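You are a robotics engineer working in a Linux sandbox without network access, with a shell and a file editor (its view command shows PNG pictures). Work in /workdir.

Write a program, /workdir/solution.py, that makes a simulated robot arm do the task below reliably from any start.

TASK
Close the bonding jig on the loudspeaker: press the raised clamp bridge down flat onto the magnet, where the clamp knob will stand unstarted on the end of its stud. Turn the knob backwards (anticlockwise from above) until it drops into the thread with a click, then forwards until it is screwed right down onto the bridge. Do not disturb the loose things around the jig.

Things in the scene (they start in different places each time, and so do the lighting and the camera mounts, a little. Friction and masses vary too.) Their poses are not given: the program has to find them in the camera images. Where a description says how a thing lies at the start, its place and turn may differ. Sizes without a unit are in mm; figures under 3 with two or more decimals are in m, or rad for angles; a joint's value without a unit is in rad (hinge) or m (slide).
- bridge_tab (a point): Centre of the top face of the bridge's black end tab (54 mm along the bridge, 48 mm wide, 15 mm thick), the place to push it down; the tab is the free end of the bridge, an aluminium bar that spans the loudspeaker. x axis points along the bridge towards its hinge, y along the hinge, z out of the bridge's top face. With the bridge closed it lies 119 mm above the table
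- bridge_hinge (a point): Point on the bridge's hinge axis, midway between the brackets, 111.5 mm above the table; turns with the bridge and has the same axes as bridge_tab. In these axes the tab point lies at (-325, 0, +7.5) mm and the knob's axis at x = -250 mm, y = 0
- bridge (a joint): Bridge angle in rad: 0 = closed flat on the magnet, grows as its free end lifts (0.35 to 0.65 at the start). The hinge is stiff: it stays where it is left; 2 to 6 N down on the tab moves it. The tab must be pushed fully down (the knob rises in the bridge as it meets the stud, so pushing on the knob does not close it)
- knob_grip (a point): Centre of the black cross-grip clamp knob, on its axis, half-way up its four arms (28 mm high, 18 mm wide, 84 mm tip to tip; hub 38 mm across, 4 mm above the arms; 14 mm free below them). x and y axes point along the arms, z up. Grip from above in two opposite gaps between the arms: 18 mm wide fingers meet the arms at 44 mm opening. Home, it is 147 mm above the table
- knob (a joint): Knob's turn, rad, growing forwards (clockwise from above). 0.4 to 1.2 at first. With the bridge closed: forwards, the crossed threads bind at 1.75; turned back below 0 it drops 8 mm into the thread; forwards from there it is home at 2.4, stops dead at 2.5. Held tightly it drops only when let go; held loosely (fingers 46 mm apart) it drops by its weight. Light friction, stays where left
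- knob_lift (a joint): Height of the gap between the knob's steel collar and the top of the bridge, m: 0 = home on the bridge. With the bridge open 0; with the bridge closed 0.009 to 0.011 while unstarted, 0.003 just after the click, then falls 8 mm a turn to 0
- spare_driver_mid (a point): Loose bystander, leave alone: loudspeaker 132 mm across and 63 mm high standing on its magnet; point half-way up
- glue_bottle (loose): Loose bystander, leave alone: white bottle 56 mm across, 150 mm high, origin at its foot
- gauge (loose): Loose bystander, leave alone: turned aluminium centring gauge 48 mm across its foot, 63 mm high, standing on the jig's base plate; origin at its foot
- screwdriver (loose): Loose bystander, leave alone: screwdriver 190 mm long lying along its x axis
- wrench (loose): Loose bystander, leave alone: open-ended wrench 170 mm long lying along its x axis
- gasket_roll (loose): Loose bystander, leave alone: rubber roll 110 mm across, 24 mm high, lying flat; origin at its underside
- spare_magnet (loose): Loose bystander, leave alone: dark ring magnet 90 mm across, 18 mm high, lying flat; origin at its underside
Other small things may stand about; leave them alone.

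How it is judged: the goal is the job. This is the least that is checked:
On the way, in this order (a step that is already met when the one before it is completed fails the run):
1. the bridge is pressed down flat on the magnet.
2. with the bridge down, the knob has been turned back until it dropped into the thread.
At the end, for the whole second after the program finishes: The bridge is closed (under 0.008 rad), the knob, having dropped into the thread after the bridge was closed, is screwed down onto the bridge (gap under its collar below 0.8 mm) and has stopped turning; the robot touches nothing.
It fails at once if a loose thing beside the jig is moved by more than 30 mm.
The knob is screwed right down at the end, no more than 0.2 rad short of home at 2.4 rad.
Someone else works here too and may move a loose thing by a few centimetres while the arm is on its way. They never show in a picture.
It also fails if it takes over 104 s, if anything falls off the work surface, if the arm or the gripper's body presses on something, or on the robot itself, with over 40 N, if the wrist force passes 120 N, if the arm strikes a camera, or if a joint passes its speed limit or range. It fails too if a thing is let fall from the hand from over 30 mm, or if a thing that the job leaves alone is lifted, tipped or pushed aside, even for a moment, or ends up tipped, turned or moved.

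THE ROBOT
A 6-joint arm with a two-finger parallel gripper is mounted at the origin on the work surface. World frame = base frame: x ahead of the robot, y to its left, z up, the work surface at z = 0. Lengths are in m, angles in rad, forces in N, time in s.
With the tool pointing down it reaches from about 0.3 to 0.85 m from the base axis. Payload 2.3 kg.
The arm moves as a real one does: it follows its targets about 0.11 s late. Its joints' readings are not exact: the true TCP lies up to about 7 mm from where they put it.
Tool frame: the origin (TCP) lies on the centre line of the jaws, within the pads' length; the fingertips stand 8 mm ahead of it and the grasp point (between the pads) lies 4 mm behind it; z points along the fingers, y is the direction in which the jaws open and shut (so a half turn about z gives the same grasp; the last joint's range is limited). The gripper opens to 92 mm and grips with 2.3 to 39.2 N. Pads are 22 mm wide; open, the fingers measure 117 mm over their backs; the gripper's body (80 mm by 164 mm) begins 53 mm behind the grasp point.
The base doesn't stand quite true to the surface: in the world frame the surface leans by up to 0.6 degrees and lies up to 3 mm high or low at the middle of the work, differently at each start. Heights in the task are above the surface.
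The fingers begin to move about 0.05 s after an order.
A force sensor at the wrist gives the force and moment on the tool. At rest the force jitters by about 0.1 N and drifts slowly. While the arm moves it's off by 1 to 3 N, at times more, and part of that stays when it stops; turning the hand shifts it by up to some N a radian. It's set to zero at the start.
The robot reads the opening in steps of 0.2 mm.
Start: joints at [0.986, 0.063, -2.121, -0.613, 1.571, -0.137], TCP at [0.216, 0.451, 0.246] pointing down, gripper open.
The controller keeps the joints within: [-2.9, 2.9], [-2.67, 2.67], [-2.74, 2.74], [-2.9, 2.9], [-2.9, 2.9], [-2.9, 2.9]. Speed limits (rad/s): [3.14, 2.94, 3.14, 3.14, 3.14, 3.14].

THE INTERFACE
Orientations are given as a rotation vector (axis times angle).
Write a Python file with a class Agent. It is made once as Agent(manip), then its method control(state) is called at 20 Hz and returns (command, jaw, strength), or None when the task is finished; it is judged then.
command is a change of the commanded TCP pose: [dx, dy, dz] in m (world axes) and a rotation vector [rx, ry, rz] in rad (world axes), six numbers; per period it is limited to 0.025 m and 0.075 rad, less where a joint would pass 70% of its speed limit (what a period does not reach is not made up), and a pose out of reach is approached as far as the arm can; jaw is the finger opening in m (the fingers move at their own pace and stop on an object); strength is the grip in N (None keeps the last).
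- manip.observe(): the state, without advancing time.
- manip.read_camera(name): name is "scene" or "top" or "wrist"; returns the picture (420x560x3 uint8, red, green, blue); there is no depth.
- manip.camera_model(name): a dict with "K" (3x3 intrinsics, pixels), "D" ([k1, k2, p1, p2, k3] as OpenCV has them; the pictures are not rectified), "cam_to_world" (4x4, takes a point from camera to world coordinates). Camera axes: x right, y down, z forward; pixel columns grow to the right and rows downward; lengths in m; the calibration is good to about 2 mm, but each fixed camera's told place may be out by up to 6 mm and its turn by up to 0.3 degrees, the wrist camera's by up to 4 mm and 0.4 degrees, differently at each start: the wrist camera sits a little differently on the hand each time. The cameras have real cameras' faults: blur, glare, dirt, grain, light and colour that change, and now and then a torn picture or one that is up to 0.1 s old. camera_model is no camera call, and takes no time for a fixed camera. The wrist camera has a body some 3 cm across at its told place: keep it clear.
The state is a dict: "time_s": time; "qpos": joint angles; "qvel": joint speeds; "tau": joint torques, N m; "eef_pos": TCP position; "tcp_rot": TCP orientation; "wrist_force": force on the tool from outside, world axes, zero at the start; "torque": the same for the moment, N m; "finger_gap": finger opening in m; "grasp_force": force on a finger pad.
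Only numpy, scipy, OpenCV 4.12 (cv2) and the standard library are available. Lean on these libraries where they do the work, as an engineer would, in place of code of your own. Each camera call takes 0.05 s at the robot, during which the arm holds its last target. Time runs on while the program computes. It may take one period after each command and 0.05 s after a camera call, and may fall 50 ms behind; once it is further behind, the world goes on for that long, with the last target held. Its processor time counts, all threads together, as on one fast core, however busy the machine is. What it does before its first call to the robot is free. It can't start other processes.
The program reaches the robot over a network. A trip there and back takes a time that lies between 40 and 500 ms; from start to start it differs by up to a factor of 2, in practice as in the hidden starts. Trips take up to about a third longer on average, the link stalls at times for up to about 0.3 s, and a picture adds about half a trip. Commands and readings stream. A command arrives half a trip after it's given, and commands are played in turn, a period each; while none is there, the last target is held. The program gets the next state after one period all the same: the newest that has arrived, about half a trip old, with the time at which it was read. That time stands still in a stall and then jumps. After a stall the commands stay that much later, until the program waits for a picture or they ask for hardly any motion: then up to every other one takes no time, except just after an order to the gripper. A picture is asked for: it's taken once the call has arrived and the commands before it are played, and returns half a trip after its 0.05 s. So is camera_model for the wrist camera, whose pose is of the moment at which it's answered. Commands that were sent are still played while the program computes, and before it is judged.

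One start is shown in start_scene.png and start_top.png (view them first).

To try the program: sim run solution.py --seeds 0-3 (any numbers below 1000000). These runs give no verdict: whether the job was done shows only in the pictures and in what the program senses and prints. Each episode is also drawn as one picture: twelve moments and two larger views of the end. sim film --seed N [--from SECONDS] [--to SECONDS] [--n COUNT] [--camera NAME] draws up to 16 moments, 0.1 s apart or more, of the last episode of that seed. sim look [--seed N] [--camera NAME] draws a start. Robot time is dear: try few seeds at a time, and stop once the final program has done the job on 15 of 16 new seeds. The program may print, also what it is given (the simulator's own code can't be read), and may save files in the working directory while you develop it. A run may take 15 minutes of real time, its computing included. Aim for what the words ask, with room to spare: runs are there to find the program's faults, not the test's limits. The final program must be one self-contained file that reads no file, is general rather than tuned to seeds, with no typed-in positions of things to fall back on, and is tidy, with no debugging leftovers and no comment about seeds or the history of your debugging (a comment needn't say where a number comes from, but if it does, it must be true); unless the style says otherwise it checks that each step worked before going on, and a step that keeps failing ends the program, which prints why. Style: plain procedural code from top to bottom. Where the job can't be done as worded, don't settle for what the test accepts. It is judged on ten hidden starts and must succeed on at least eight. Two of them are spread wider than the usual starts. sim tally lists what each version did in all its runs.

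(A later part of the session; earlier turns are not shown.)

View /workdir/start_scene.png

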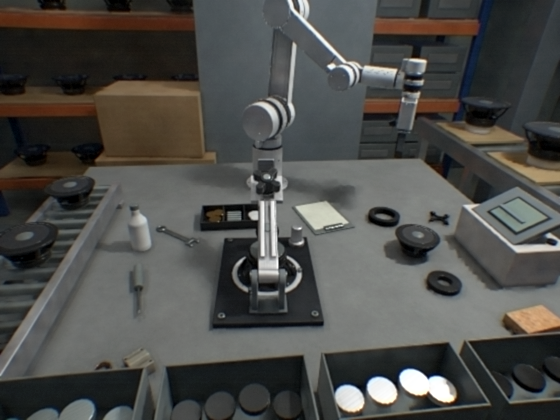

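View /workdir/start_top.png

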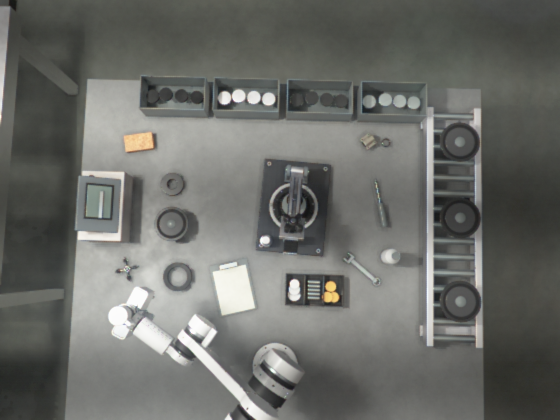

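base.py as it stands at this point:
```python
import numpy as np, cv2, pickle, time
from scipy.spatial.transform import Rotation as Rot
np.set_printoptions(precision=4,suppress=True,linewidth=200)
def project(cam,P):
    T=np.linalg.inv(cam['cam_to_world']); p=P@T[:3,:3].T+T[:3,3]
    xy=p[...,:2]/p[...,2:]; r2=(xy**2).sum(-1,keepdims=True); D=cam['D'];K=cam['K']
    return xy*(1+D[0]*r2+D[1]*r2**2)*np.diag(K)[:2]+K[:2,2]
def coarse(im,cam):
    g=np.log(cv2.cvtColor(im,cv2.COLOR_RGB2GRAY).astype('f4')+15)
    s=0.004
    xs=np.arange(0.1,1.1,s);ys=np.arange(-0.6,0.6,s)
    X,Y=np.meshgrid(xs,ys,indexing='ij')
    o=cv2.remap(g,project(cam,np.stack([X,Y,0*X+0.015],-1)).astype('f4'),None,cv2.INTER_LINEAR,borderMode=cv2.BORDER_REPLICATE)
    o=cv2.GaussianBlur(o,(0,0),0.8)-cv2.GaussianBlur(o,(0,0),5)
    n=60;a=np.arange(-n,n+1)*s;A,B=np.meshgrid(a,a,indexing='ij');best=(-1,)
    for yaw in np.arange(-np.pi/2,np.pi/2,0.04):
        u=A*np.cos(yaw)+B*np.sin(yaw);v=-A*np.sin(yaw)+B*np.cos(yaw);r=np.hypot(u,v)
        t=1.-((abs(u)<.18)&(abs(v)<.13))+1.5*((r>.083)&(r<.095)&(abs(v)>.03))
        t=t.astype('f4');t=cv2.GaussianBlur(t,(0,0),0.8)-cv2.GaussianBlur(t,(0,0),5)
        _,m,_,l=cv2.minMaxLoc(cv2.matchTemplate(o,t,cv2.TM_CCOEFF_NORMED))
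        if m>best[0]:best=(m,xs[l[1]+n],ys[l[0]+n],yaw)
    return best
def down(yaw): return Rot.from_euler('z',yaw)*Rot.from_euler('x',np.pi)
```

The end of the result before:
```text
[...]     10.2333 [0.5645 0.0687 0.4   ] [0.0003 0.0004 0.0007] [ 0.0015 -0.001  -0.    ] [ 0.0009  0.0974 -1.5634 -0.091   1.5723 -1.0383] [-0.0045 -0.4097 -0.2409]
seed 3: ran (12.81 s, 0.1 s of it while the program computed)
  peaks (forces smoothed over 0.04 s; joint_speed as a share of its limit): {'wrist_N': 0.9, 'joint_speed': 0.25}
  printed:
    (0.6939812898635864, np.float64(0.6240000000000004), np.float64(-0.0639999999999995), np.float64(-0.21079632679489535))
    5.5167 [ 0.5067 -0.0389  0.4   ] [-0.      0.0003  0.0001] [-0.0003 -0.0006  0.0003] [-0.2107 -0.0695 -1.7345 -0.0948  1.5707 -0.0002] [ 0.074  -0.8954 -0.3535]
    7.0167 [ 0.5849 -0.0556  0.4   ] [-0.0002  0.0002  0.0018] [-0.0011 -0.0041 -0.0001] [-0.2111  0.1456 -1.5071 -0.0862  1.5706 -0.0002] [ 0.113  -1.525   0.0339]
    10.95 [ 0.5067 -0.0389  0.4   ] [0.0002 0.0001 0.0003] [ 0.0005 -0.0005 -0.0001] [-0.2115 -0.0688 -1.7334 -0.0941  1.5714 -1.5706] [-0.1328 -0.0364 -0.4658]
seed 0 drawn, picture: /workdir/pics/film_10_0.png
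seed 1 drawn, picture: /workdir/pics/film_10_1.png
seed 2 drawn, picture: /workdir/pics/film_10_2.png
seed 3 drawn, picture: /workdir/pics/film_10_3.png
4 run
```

```bash
cd /workdir; cat > v1.py <<'E'
from base import *
import glob
rows=[]
for f in sorted(glob.glob('d/p1_*.pkl')):
    log,pics,j=pickle.load(open(f,'rb'));print(f,j)
    rows.append(np.hstack([p[1][...,::-1] for p in pics[2:]]))
cv2.imwrite('m.png',np.vstack(rows))
for st,p,r in log[20:150:2]: print(round(st['time_s'],2),p,st['eef_pos'],st['wrist_force'],st['torque'])
E
python3 v1.py
```

View /workdir/m.png

```text
d/p1_1799223881020.pkl (0.542286217212677, np.float64(0.6600000000000005), np.float64(0.0480000000000006), np.float64(0.0692036732051049))
d/p1_1799223881064.pkl (0.6370826959609985, np.float64(0.6680000000000005), np.float64(0.008000000000000562), np.float64(-0.5307963267948956))
d/p1_1799223881106.pkl (0.6041347980499268, np.float64(0.6520000000000005), np.float64(-0.02799999999999947), np.float64(-0.6907963267948958))
d/p1_1799223881351.pkl (0.6939812898635864, np.float64(0.6240000000000004), np.float64(-0.0639999999999995), np.float64(-0.21079632679489535))
1.62 [0.2171 0.4493 0.4   ] [0.2167 0.451  0.3751] [-0.5563 -0.3783  0.2413] [-0.0095 -0.0151  0.0119]
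1.73 [0.2192 0.4458 0.4   ] [0.217  0.4515 0.3926] [ 0.8144 -0.6279  1.0951] [-0.0008  0.0108  0.0054]
1.82 [0.2226 0.4401 0.4   ] [0.2171 0.4517 0.4018] [-0.0192 -0.3695  0.4429] [ 0.0056  0.0171 -0.0111]
1.93 [0.2272 0.4323 0.4   ] [0.2168 0.4509 0.4019] [-0.0583 -0.2876 -0.4956] [-0.0103 -0.001  -0.0047]
2.03 [0.2329 0.4227 0.4   ] [0.218  0.4477 0.3995] [-0.6146  0.2339 -0.4682] [0.0136 0.0161 0.0234]
2.12 [0.2396 0.4113 0.4   ] [0.2207 0.4431 0.3991] [-0.3767 -0.1573 -0.1049] [0.0044 0.0111 0.021 ]
2.23 [0.2474 0.3983 0.4   ] [0.2254 0.4355 0.3999] [-0.0537 -0.0102  0.0823] [0.0196 0.016  0.0083]
2.33 [0.2559 0.3838 0.4   ] [0.2307 0.4265 0.4003] [ 0.2126  0.5611 -0.3486] [ 0.0028  0.007  -0.0025]
2.43 [0.2653 0.368  0.4   ] [0.2372 0.4156 0.4003] [-0.1124 -0.4089  0.604 ] [ 0.0013 -0.0037 -0.0006]
2.52 [0.2754 0.351  0.4   ] [0.2439 0.4043 0.4002] [-0.7862 -0.3024 -0.0113] [ 0.0055 -0.0018  0.0042]
2.62 [0.2861 0.333  0.4   ] [0.2514 0.3917 0.4002] [-0.3641  0.1205 -1.1869] [-0.0028  0.0215  0.0044]
2.73 [0.2973 0.3141 0.4   ] [0.261  0.3753 0.4003] [ 0.6813 -0.1119 -0.3899] [0.0039 0.0031 0.0007]
2.82 [0.3089 0.2944 0.4   ] [0.2699 0.3604 0.4004] [ 0.1737  0.0367 -0.5253] [ 0.0015 -0.022  -0.0007]
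2.9 [0.321  0.2742 0.4   ] [0.2785 0.3459 0.4004] [-0.6561 -0.0861 -1.3819] [ 0.0031  0.0093 -0.0146]
3.02 [0.3333 0.2534 0.4   ] [0.2911 0.3245 0.4005] [-0.0532 -0.575  -0.5769] [ 0.0024 -0.0033  0.0016]
3.13 [0.3458 0.2324 0.4   ] [0.3043 0.302  0.4005] [-0.4485 -0.1115 -0.3801] [-0.0204  0.02   -0.0005]
3.2 [0.3583 0.2112 0.4   ] [0.3122 0.2888 0.4005] [-0.0708 -0.5978 -0.4129] [-0.0015  0.0001 -0.0094]
3.33 [0.371  0.1899 0.4   ] [0.3273 0.2632 0.4006] [ 0.3544 -1.0275  0.207 ] [-0.004   0.0055 -0.0078]
3.42 [0.3835 0.1687 0.4   ] [0.3396 0.2423 0.4006] [-0.8268 -0.0344  0.1256] [-0.0261  0.004   0.0009]
3.53 [0.3959 0.1478 0.4   ] [0.3532 0.2194 0.4006] [-0.3358  0.2296 -0.376 ] [-0.0113 -0.      0.0022]
3.62 [0.4081 0.1273 0.4   ] [0.3645 0.1998 0.4005] [ 0.3445 -1.2272 -0.1976] [-0.0255 -0.0176 -0.0127]
3.73 [0.4199 0.1073 0.4   ] [0.3771 0.1766 0.3995] [ 0.2616 -0.7957  0.5652] [-0.0217 -0.0063 -0.0021]
3.81 [0.4314 0.088  0.4   ] [0.3862 0.1608 0.3991] [ 1.0882  0.1134 -0.2339] [-0.0119 -0.007   0.0137]
3.92 [0.4424 0.0695 0.4   ] [0.3996 0.1384 0.3993] [1.0419 0.0303 0.5397] [-0.0222 -0.0062 -0.016 ]
4.03 [0.4527 0.052  0.4   ] [0.4126 0.1165 0.3992] [ 0.6509 -1.4486 -0.2975] [-0.0238 -0.0128 -0.0068]
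4.12 [0.4625 0.0356 0.4   ] [0.4242 0.0969 0.3992] [ 0.695  -0.9229 -0.5391] [-0.0377 -0.0035 -0.0027]
4.22 [0.4715 0.0204 0.4   ] [0.4354 0.078  0.3991] [ 1.1199 -1.0356 -0.4117] [-0.0366 -0.0169 -0.0082]
4.3 [0.4796 0.0067 0.4   ] [0.4434 0.0645 0.3991] [ 0.8592 -1.1324 -0.0554] [-0.042  -0.018  -0.0062]
4.42 [ 0.4869 -0.0055  0.4   ] [0.456  0.0432 0.3991] [ 0.3374 -0.8058 -0.2144] [-0.0468 -0.0065 -0.0064]
4.52 [ 0.4931 -0.0161  0.4   ] [0.4646 0.0287 0.399 ] [-0.0651 -0.5179 -0.6766] [-0.05   -0.0245 -0.0143]
4.63 [ 0.4983 -0.0248  0.4   ] [0.4749 0.0119 0.3992] [-0.6159 -0.6678 -0.3227] [-0.0368  0.0001 -0.0143]
4.73 [ 0.5023 -0.0316  0.4   ] [ 0.4832 -0.0009  0.3997] [ 0.4919 -0.8445 -0.82  ] [-0.0215 -0.0086 -0.0066]
4.83 [ 0.5051 -0.0362  0.4   ] [ 0.4898 -0.0111  0.3999] [-0.0467 -0.5663 -0.7171] [-0.055  -0.0189 -0.0035]
4.93 [ 0.5065 -0.0386  0.4   ] [ 0.4962 -0.0213  0.3998] [ 0.2858 -1.0807 -0.9273] [-0.0358 -0.0143 -0.0299]
5.02 [ 0.5067 -0.0389  0.4   ] [ 0.5001 -0.0277  0.3999] [ 0.6976 -1.2785 -0.6745] [-0.0524 -0.0266  0.0006]
5.13 [ 0.5067 -0.0389  0.4   ] [ 0.5041 -0.0342  0.4   ] [ 0.6226 -1.3512 -0.5255] [-0.0427 -0.0212  0.0044]
5.22 [ 0.5067 -0.0389  0.4   ] [ 0.5059 -0.0373  0.4001] [ 0.1546 -1.7739 -0.4757] [-0.0404 -0.0144 -0.0158]
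5.33 [ 0.5067 -0.0389  0.4   ] [ 0.5066 -0.0385  0.4001] [ 0.2576 -1.186  -0.3099] [-0.0555 -0.0009 -0.0109]
5.42 [ 0.5067 -0.0389  0.4   ] [ 0.5066 -0.0386  0.4002] [ 0.0087 -0.9763 -0.3381] [-0.0348 -0.0165 -0.0022]
5.52 [ 0.5088 -0.0394  0.4   ] [ 0.5066 -0.0385  0.4001] [ 0.074  -0.8954 -0.3535] [-0.0305 -0.0119 -0.0203]
6.13 [ 0.5236 -0.0425  0.4   ] [ 0.5067 -0.0388  0.4004] [ 0.1023 -0.8976 -0.3959] [-0.0347 -0.0093  0.0004]
6.22 [ 0.5458 -0.0473  0.4   ] [ 0.5068 -0.0388  0.4004] [-0.0323 -1.0105 -0.3206] [-0.0332 -0.0026 -0.01  ]
6.32 [ 0.568 -0.052  0.4  ] [ 0.5083 -0.0391  0.4006] [-0.7826 -0.7122 -0.6294] [-0.0128  0.042  -0.0095]
6.42 [ 0.5827 -0.0552  0.4   ] [ 0.5185 -0.0413  0.4017] [-0.2946 -0.7566 -0.5071] [-0.0005  0.0482 -0.0179]
6.52 [ 0.5849 -0.0556  0.4   ] [ 0.538  -0.0454  0.4019] [-1.0255 -1.3494 -0.7443] [-0.0237  0.0356 -0.0032]
6.63 [ 0.5849 -0.0556  0.4   ] [ 0.565  -0.0512  0.401 ] [ 1.125  -0.288   0.0068] [-0.0449 -0.0379 -0.0176]
6.71 [ 0.5849 -0.0556  0.4   ] [ 0.5781 -0.0541  0.3995] [ 0.4866 -0.6489 -0.6675] [-0.0429 -0.0635  0.007 ]
6.83 [ 0.5849 -0.0556  0.4   ] [ 0.5869 -0.0559  0.3982] [ 0.2102 -1.3324 -0.6298] [-0.0544 -0.0525 -0.001 ]
6.92 [ 0.5849 -0.0556  0.4   ] [ 0.5856 -0.0557  0.3994] [ 0.0028 -1.1533 -0.5323] [-0.0454  0.0069 -0.0124]
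7.02 [ 0.5848 -0.0556  0.4   ] [ 0.5846 -0.0555  0.4018] [ 0.113  -1.525   0.0339] [-0.0445  0.0008 -0.0227]
7.59 [ 0.5843 -0.0555  0.4   ] [ 0.5848 -0.0555  0.3999] [-0.0686 -1.4636 -0.4578] [-0.0462  0.0073 -0.0202]
7.7 [ 0.5833 -0.0553  0.4   ] [ 0.5848 -0.0555  0.3998] [-0.0398 -1.3938 -0.4074] [-0.0248 -0.0014 -0.019 ]
7.79 [ 0.5818 -0.055   0.4   ] [ 0.5848 -0.0555  0.3998] [-0.0799 -1.4437 -0.4228] [-0.0394  0.0075 -0.0059]
7.9 [ 0.58   -0.0546  0.4   ] [ 0.5847 -0.0555  0.3999] [-0.0955 -1.4812 -0.1553] [-0.0538 -0.0223 -0.0179]
7.99 [ 0.5777 -0.0541  0.4   ] [ 0.5843 -0.0554  0.4003] [-0.286  -1.1354 -0.2125] [-0.0243 -0.0141 -0.0091]
8.09 [ 0.5752 -0.0536  0.4   ] [ 0.5825 -0.055   0.4001] [ 0.294  -1.1585 -0.1951] [-0.0325 -0.0092 -0.008 ]
8.2 [ 0.5723 -0.0529  0.4   ] [ 0.5801 -0.0545  0.3999] [-0.3035 -1.5997 -0.583 ] [-0.0402 -0.0145  0.0089]
8.3 [ 0.5691 -0.0523  0.4   ] [ 0.578  -0.0541  0.3999] [-0.1763 -1.028   0.3832] [-0.046   0.0048 -0.0081]
8.39 [ 0.5658 -0.0515  0.4   ] [ 0.5761 -0.0537  0.4   ] [-0.1319 -1.8559  0.1376] [-0.0182 -0.0201 -0.0076]
8.5 [ 0.5622 -0.0508  0.4   ] [ 0.5734 -0.0531  0.4   ] [ 0.4511 -1.1324 -0.2102] [-0.0324 -0.0061 -0.0012]
8.59 [ 0.5585 -0.05    0.4   ] [ 0.5705 -0.0525  0.3999] [ 0.5403 -0.932  -0.0908] [-0.0207 -0.0071  0.0091]
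8.67 [ 0.5547 -0.0492  0.4   ] [ 0.5681 -0.052   0.3999] [ 0.116 -0.819  0.018] [-0.0318 -0.0097 -0.0074]
8.79 [ 0.5507 -0.0483  0.4   ] [ 0.5638 -0.051   0.4   ] [ 0.1003 -0.8341 -0.2757] [-0.0315 -0.0226  0.0101]
8.88 [ 0.5468 -0.0475  0.4   ] [ 0.5604 -0.0503  0.4   ] [ 0.425  -1.4134 -0.5044] [-0.0136 -0.0153 -0.0169]
9.0 [ 0.5428 -0.0466  0.4   ] [ 0.556  -0.0493  0.4   ] [ 0.8686 -1.2192 -0.4784] [-0.0167  0.0089 -0.0227]
```

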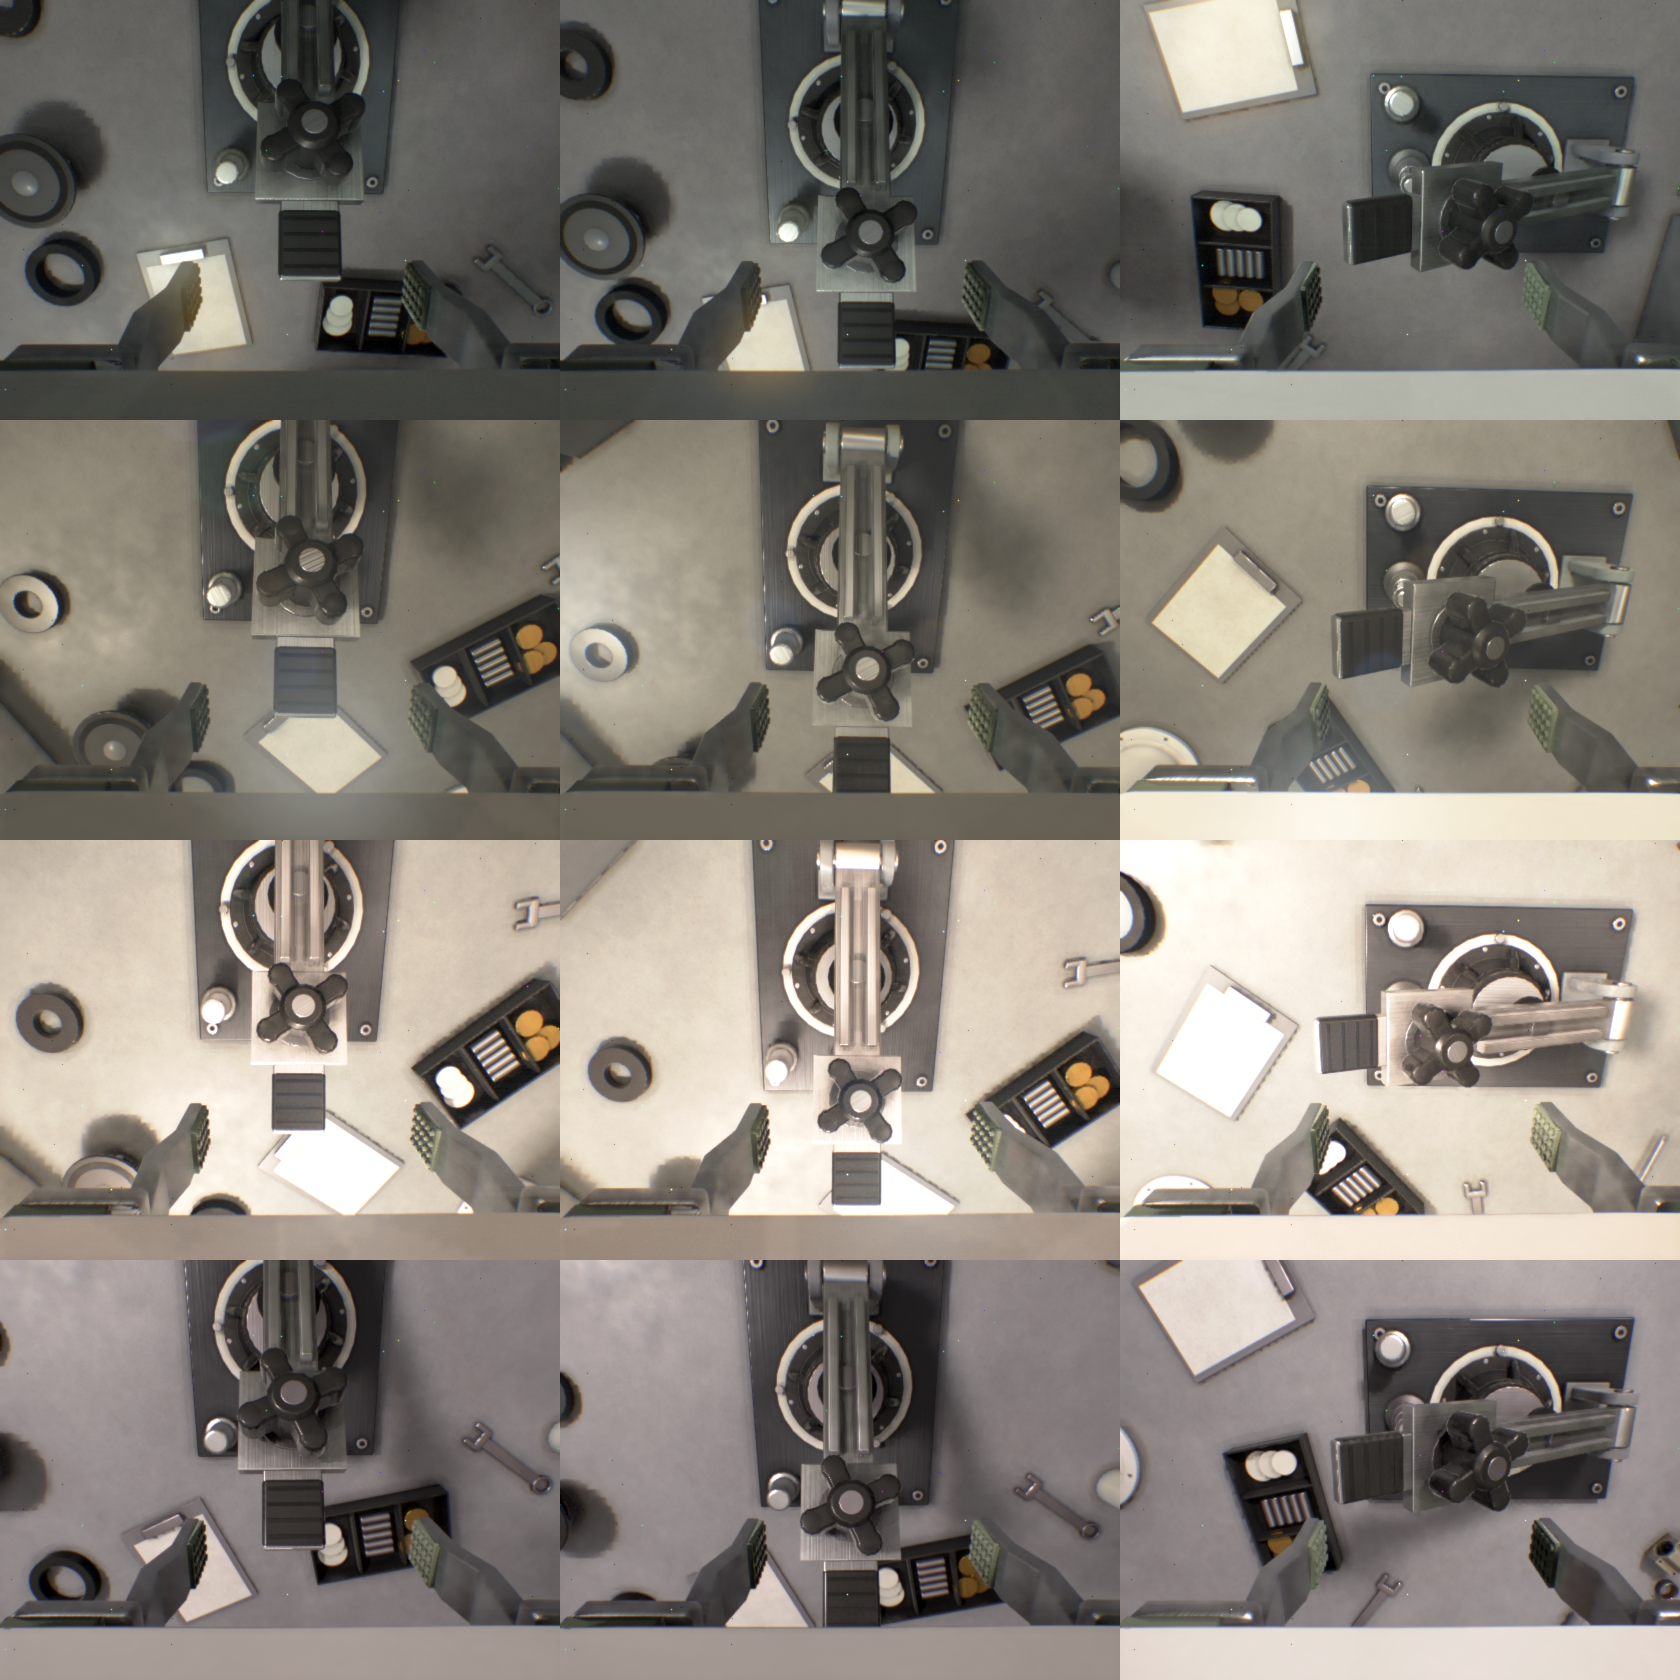

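```bash
cd /workdir; cat > v2.py <<'E'
from base import *
import glob
log,pics,j=pickle.load(open(sorted(glob.glob('d/p1_*.pkl'))[1],'rb'))
a=cv2.resize(pics[3][1][0:380,180:420,::-1],None,fx=4,fy=4,interpolation=cv2.INTER_CUBIC)
b=cv2.resize(pics[4][1][40:300,190:540,::-1],None,fx=4,fy=4,interpolation=cv2.INTER_CUBIC)
cv2.imwrite('m.png',a);cv2.imwrite('m2.png',b)
E
python3 v2.py
```

View /workdir/m.png

View /workdir/m2.png

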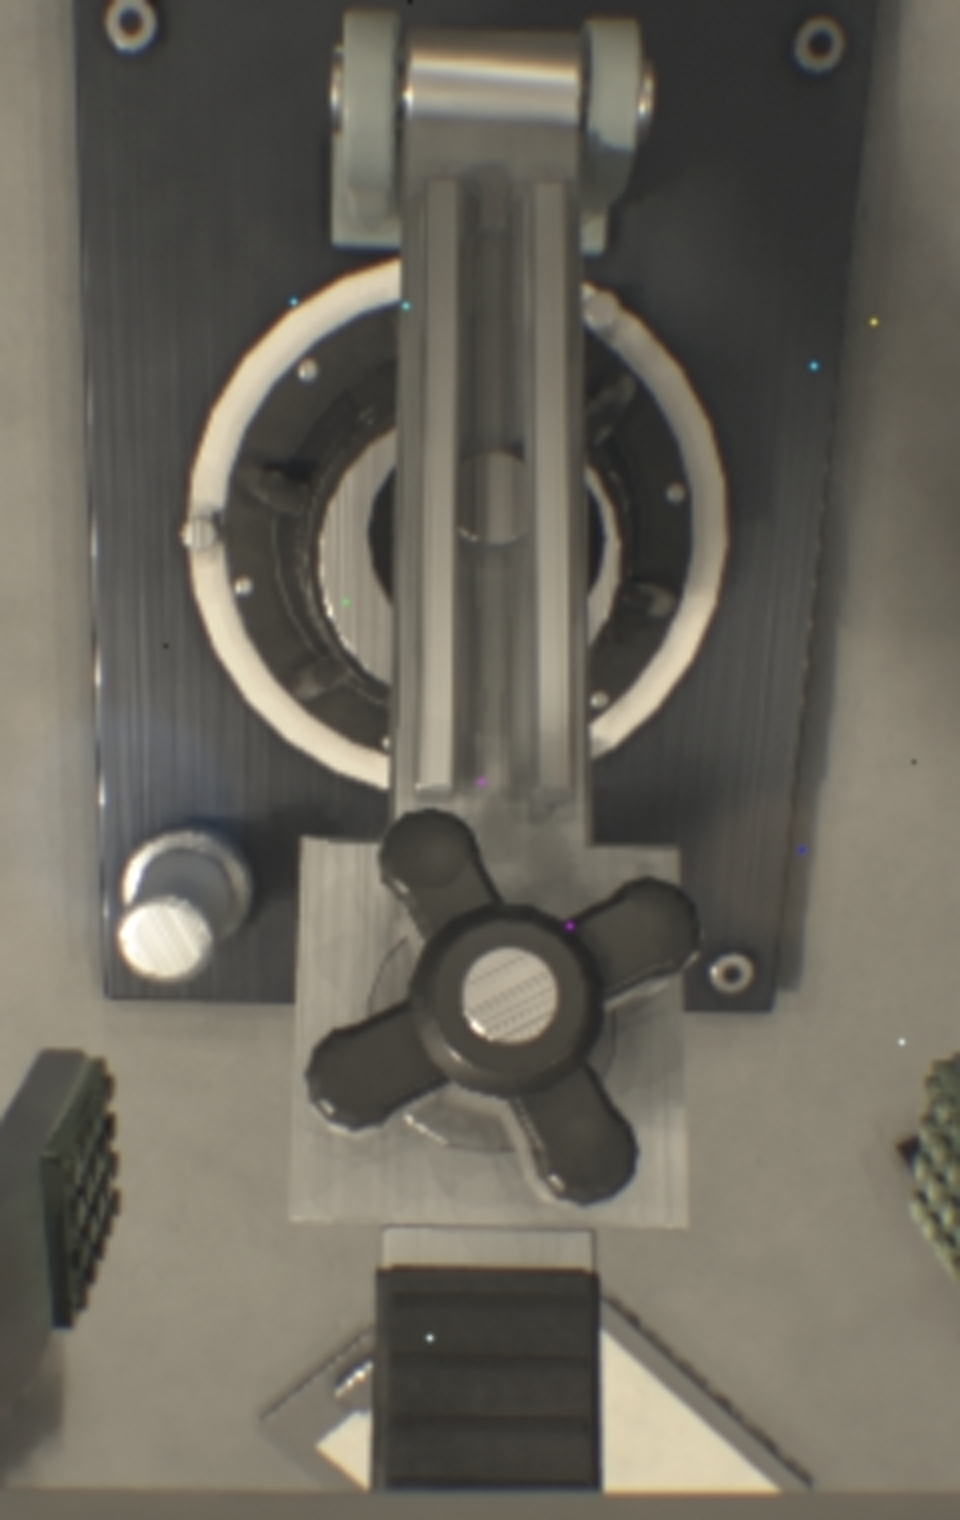

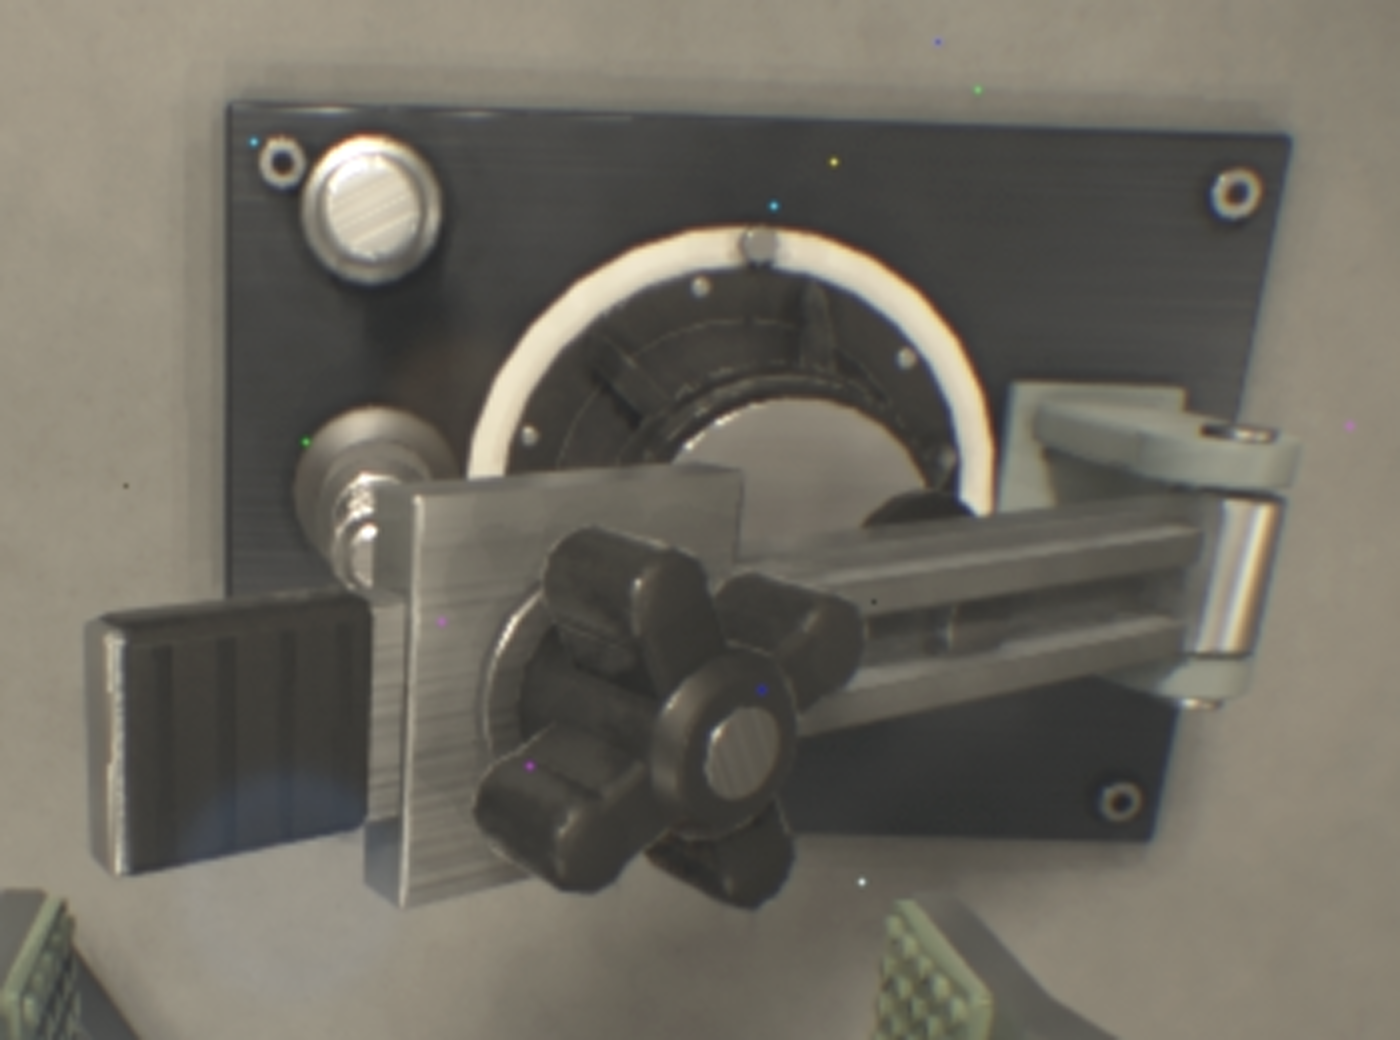

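```bash
cd /workdir; cat > cal.py <<'E'
from base import *
import glob
from scipy.optimize import least_squares
from scipy.ndimage import map_coordinates
def seg(a,b,n):
    a,b=np.array(a,float),np.array(b,float);t=(np.arange(n)[:,None]+.5)/n
    return np.stack([a+t*(b-a),a+t*(b-a)+1e-3*(b-a)],1)
def rect(x0,x1,y,z,n):
    c=[(x0,-y,z),(x1,-y,z),(x1,y,z),(x0,y,z)]
    return np.concatenate([seg(c[i],c[(i+1)%4],n) for i in range(4)])
def circ(x,y,z,r,n):
    a=np.arange(n)[:,None]*2*np.pi/n+[0,1e-3]
    return np.stack([x+r*np.cos(a),y+r*np.sin(a),z+0*a],-1)
names='pz px py rz ro ri hx sx sy sz cr cz'.split()
G0=np.array([.015,.18,.13,.02,.095,.082,.125,.042,.043,.0075,.0095,.054])
def model(p,G):
    pz,px,py,rz,ro,ri,hx,sx,sy,sz,cr,cz=G
    base=np.concatenate([rect(-px,px,py,pz,20),circ(0,0,rz,ro,40),circ(0,0,rz,ri,40)])
    br=np.concatenate([rect(-.352,-.298,.024,.0075,8),rect(-.25-sx,-.25+sx,sy,sz,10),circ(-.25,0,cz,cr,20)])
    br=br@Rot.from_euler('y',p[4]).as_matrix().T+[hx,0,.1115]
    return np.concatenate([base,br])@Rot.from_euler('z',p[3]).as_matrix().T+p[:3]
def camfix(cam,e):
    M=np.eye(4);M[:3,:3]=Rot.from_rotvec(e[3:]).as_matrix();M[:3,3]=e[:3]
    return dict(cam,cam_to_world=cam['cam_to_world']@M)
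def search(g,uv,R):
    t=uv[:,1]-uv[:,0];n=np.c_[t[:,1],-t[:,0]];n/=np.linalg.norm(n,axis=1)[:,None]
    s=np.arange(-R,R+.01,.25);q=uv[:,0,None]+s[:,None]*n[:,None]
    f=lambda q:map_coordinates(g,[q[...,1],q[...,0]],order=1,mode='nearest')
    d=abs(f(q+.7*n[:,None])-f(q-.7*n[:,None]));k=d.argmax(1);i=np.arange(len(k))
    return q[i,k],n,(d[i,k]>.05)&(k>0)&(k<len(s)-1)
D=[]
for f in sorted(glob.glob('d/p1_*.pkl')):
    log,pics,j=pickle.load(open(f,'rb'))
    V=[(cv2.GaussianBlur(np.log(cv2.cvtColor(p[1],cv2.COLOR_RGB2GRAY).astype('f4')+15),(0,0),.7),p[2],p[1]) for p in pics[2:]]
    sc=[];ths=np.arange(.25,.8,.01)
    for th in ths:
        s=0
        for g,c,_ in V:
            uv=project(c,model([j[1],j[2],0,j[3],th],G0))[160:];s+=search(g,uv,5)[2].sum()
        sc.append(s)
    th=ths[np.argmax(np.convolve(sc,np.ones(5),'same'))];print(th)
    D.append((V,np.r_[j[1],j[2],0,j[3],th,np.zeros(6)]))
x=np.r_[G0,np.concatenate([d[1] for d in D])]
for R in [8,6,5,4,3,2,2,2]:
    M=[[search(g,project(camfix(c,x[12+11*i+5:12+11*i+11]),model(x[12+11*i:],x[:12])),R) for g,c,_ in V] for i,(V,_) in enumerate(D)]
    def res(x):
        r=[(x[:12]-G0)/(.0002 if R>5 else .005)]
        for i,(V,_) in enumerate(D):
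            p=x[12+11*i:23+11*i];P=model(p,x[:12])[:,0];r.append(p[5:]/[.002,.002,.002,.004,.004,.004]);r.append(p[2:3]/.002)
            for (g,c,_),(q,n,ok) in zip(V,M[i]): r.append((((project(camfix(c,p[5:]),P)-q)*n).sum(1))[ok])
        return np.concatenate(r)
    x=least_squares(res,x,loss='cauchy',f_scale=max(R/4,.6),x_scale=.01,max_nfev=20).x
print(dict(zip(names,(x[:12]*1000).round(1).tolist())));print(x[12:].reshape(-1,11))
rows=[]
for i,(V,_) in enumerate(D):
    row=[]
    for g,c,im in V:
        im=cv2.resize(im[...,::-1],None,fx=2,fy=2);p=x[12+11*i:]
        for u in project(camfix(c,p[5:11]),model(p,x[:12])[:,0]): cv2.circle(im,tuple((u*2+.5).round().astype(int).tolist()),1,(0,0,255),-1)
        row.append(im[:760,350:1080] if len(row)==2 else im[:760,360:820])
    rows.append(np.hstack(row))
cv2.imwrite('m.png',np.vstack(rows[:2]))
E
python3 cal.py
```

View /workdir/m.png

```text
0.6500000000000004
0.5200000000000002
0.43000000000000016
0.5200000000000002
{'pz': 22.3, 'px': 179.0, 'py': 128.5, 'rz': 28.9, 'ro': 93.1, 'ri': 80.6, 'hx': 125.7, 'sx': 42.9, 'sy': 42.9, 'sz': 8.5, 'cr': 9.1, 'cz': 58.0}
[[ 0.6621  0.0423  0.0007  0.0676  0.6275  0.0045 -0.0034  0.0005 -0.0173 -0.0159 -0.0092]
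 [ 0.6625  0.0059  0.0038 -0.5482  0.525  -0.0083 -0.0021  0.0002 -0.0012  0.0112 -0.0053]
 [ 0.6494 -0.0295  0.0074 -0.6995  0.3748 -0.0074 -0.0051  0.0001 -0.0066  0.0143  0.0023]
 [ 0.6272 -0.0584  0.0047 -0.1917  0.5115 -0.0038 -0.0018  0.0001 -0.0049  0.0084 -0.0055]]
```

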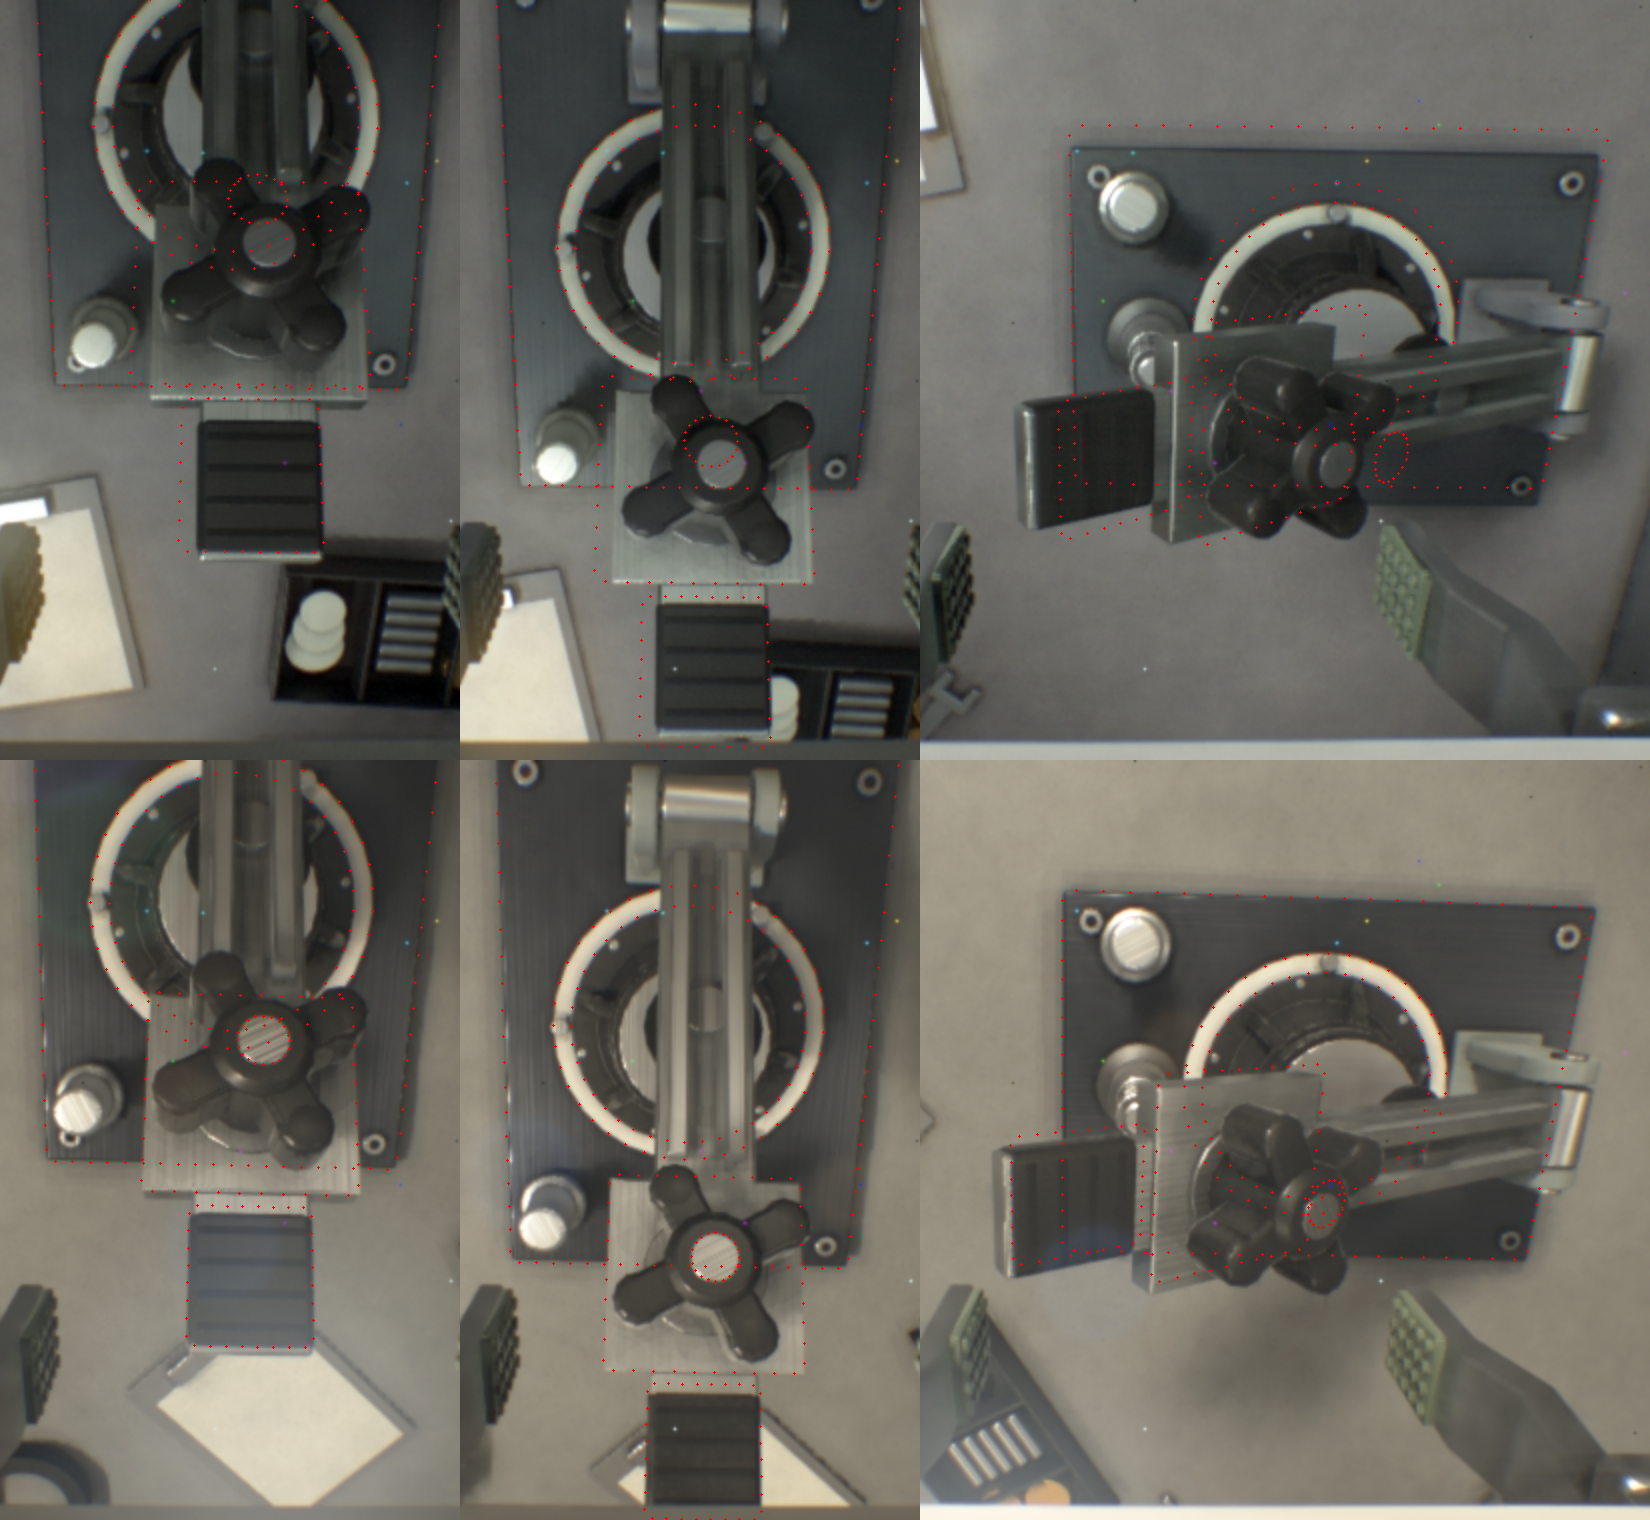

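```bash
cd /workdir; cat > tri.py <<'E'
from base import *
import glob
from scipy.optimize import least_squares
log,pics,j=pickle.load(open(sorted(glob.glob('d/p1_*.pkl'))[1],'rb'))
C=dict(cap=(510,995,742,752),snl=(291,1219,417,497),snr=(689,1227,405,905),sfl=(301,839,743,472),tfl=(378,1270,370,612),tfr=(598,1273,365,828),bfl=(130,22,1236,192),bfr=(819,44,1121,801),pnl=(105,997,228,102),pin=(198,535,759,245))
O={}
for k,c in C.items():
    a=(np.array(c[:2])+.5)/4-.5+[180,0];b=(np.array(c[2:])+.5)/4-.5+[190,40]
    r=least_squares(lambda P:np.r_[project(pics[3][2],P)-a,project(pics[4][2],P)-b],[.6,0,.1])
    O[k]=Rot.from_euler('z',.545).apply(r.x-[.665,.006,0]);print(k,O[k]*1000,r.fun)
for a,b in [('snl','snr'),('snl','sfl'),('tfl','tfr'),('bfl','bfr')]:print(a,b,np.linalg.norm(O[a]-O[b]))
E
python3 tri.py
```

```text
cap [-62.3538  -5.3022 299.5005] [-0.1124 -0.0503 -0.0435  0.1142]
snl [-120.4581   36.0971  280.2153] [-0.3487 -0.1469 -0.1214  0.3118]
snr [-120.8601  -45.1498  280.6495] [-0.5867 -0.3015 -0.2192  0.6149]
sfl [-51.0147  36.0528 240.6869] [-0.1314 -0.0512 -0.0504  0.1239]
tfl [-128.3763   17.0434  286.9746] [ 1.0129  0.4553  0.355  -0.9349]
tfr [-128.9353  -26.5786  285.4995] [-0.255  -0.1276 -0.093   0.2568]
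bfl [152.893  101.4746  48.5539] [-1.1082 -0.3443 -0.4656  1.0472]
bfr [ 150.223  -110.9873   47.3037] [-0.4475 -0.1902 -0.2104  0.5383]
pnl [-175.5506  124.7582   33.3377] [-0.7921 -0.2837 -0.2674  0.6584]
pin [-2.3293 82.4985 52.2452] [-0.4077 -0.1431 -0.1595  0.3753]
snl snr 0.0812489724619108
snl sfl 0.07990549330027259
tfl tfr 0.043650459992445524
bfl bfr 0.2124823297867555
```

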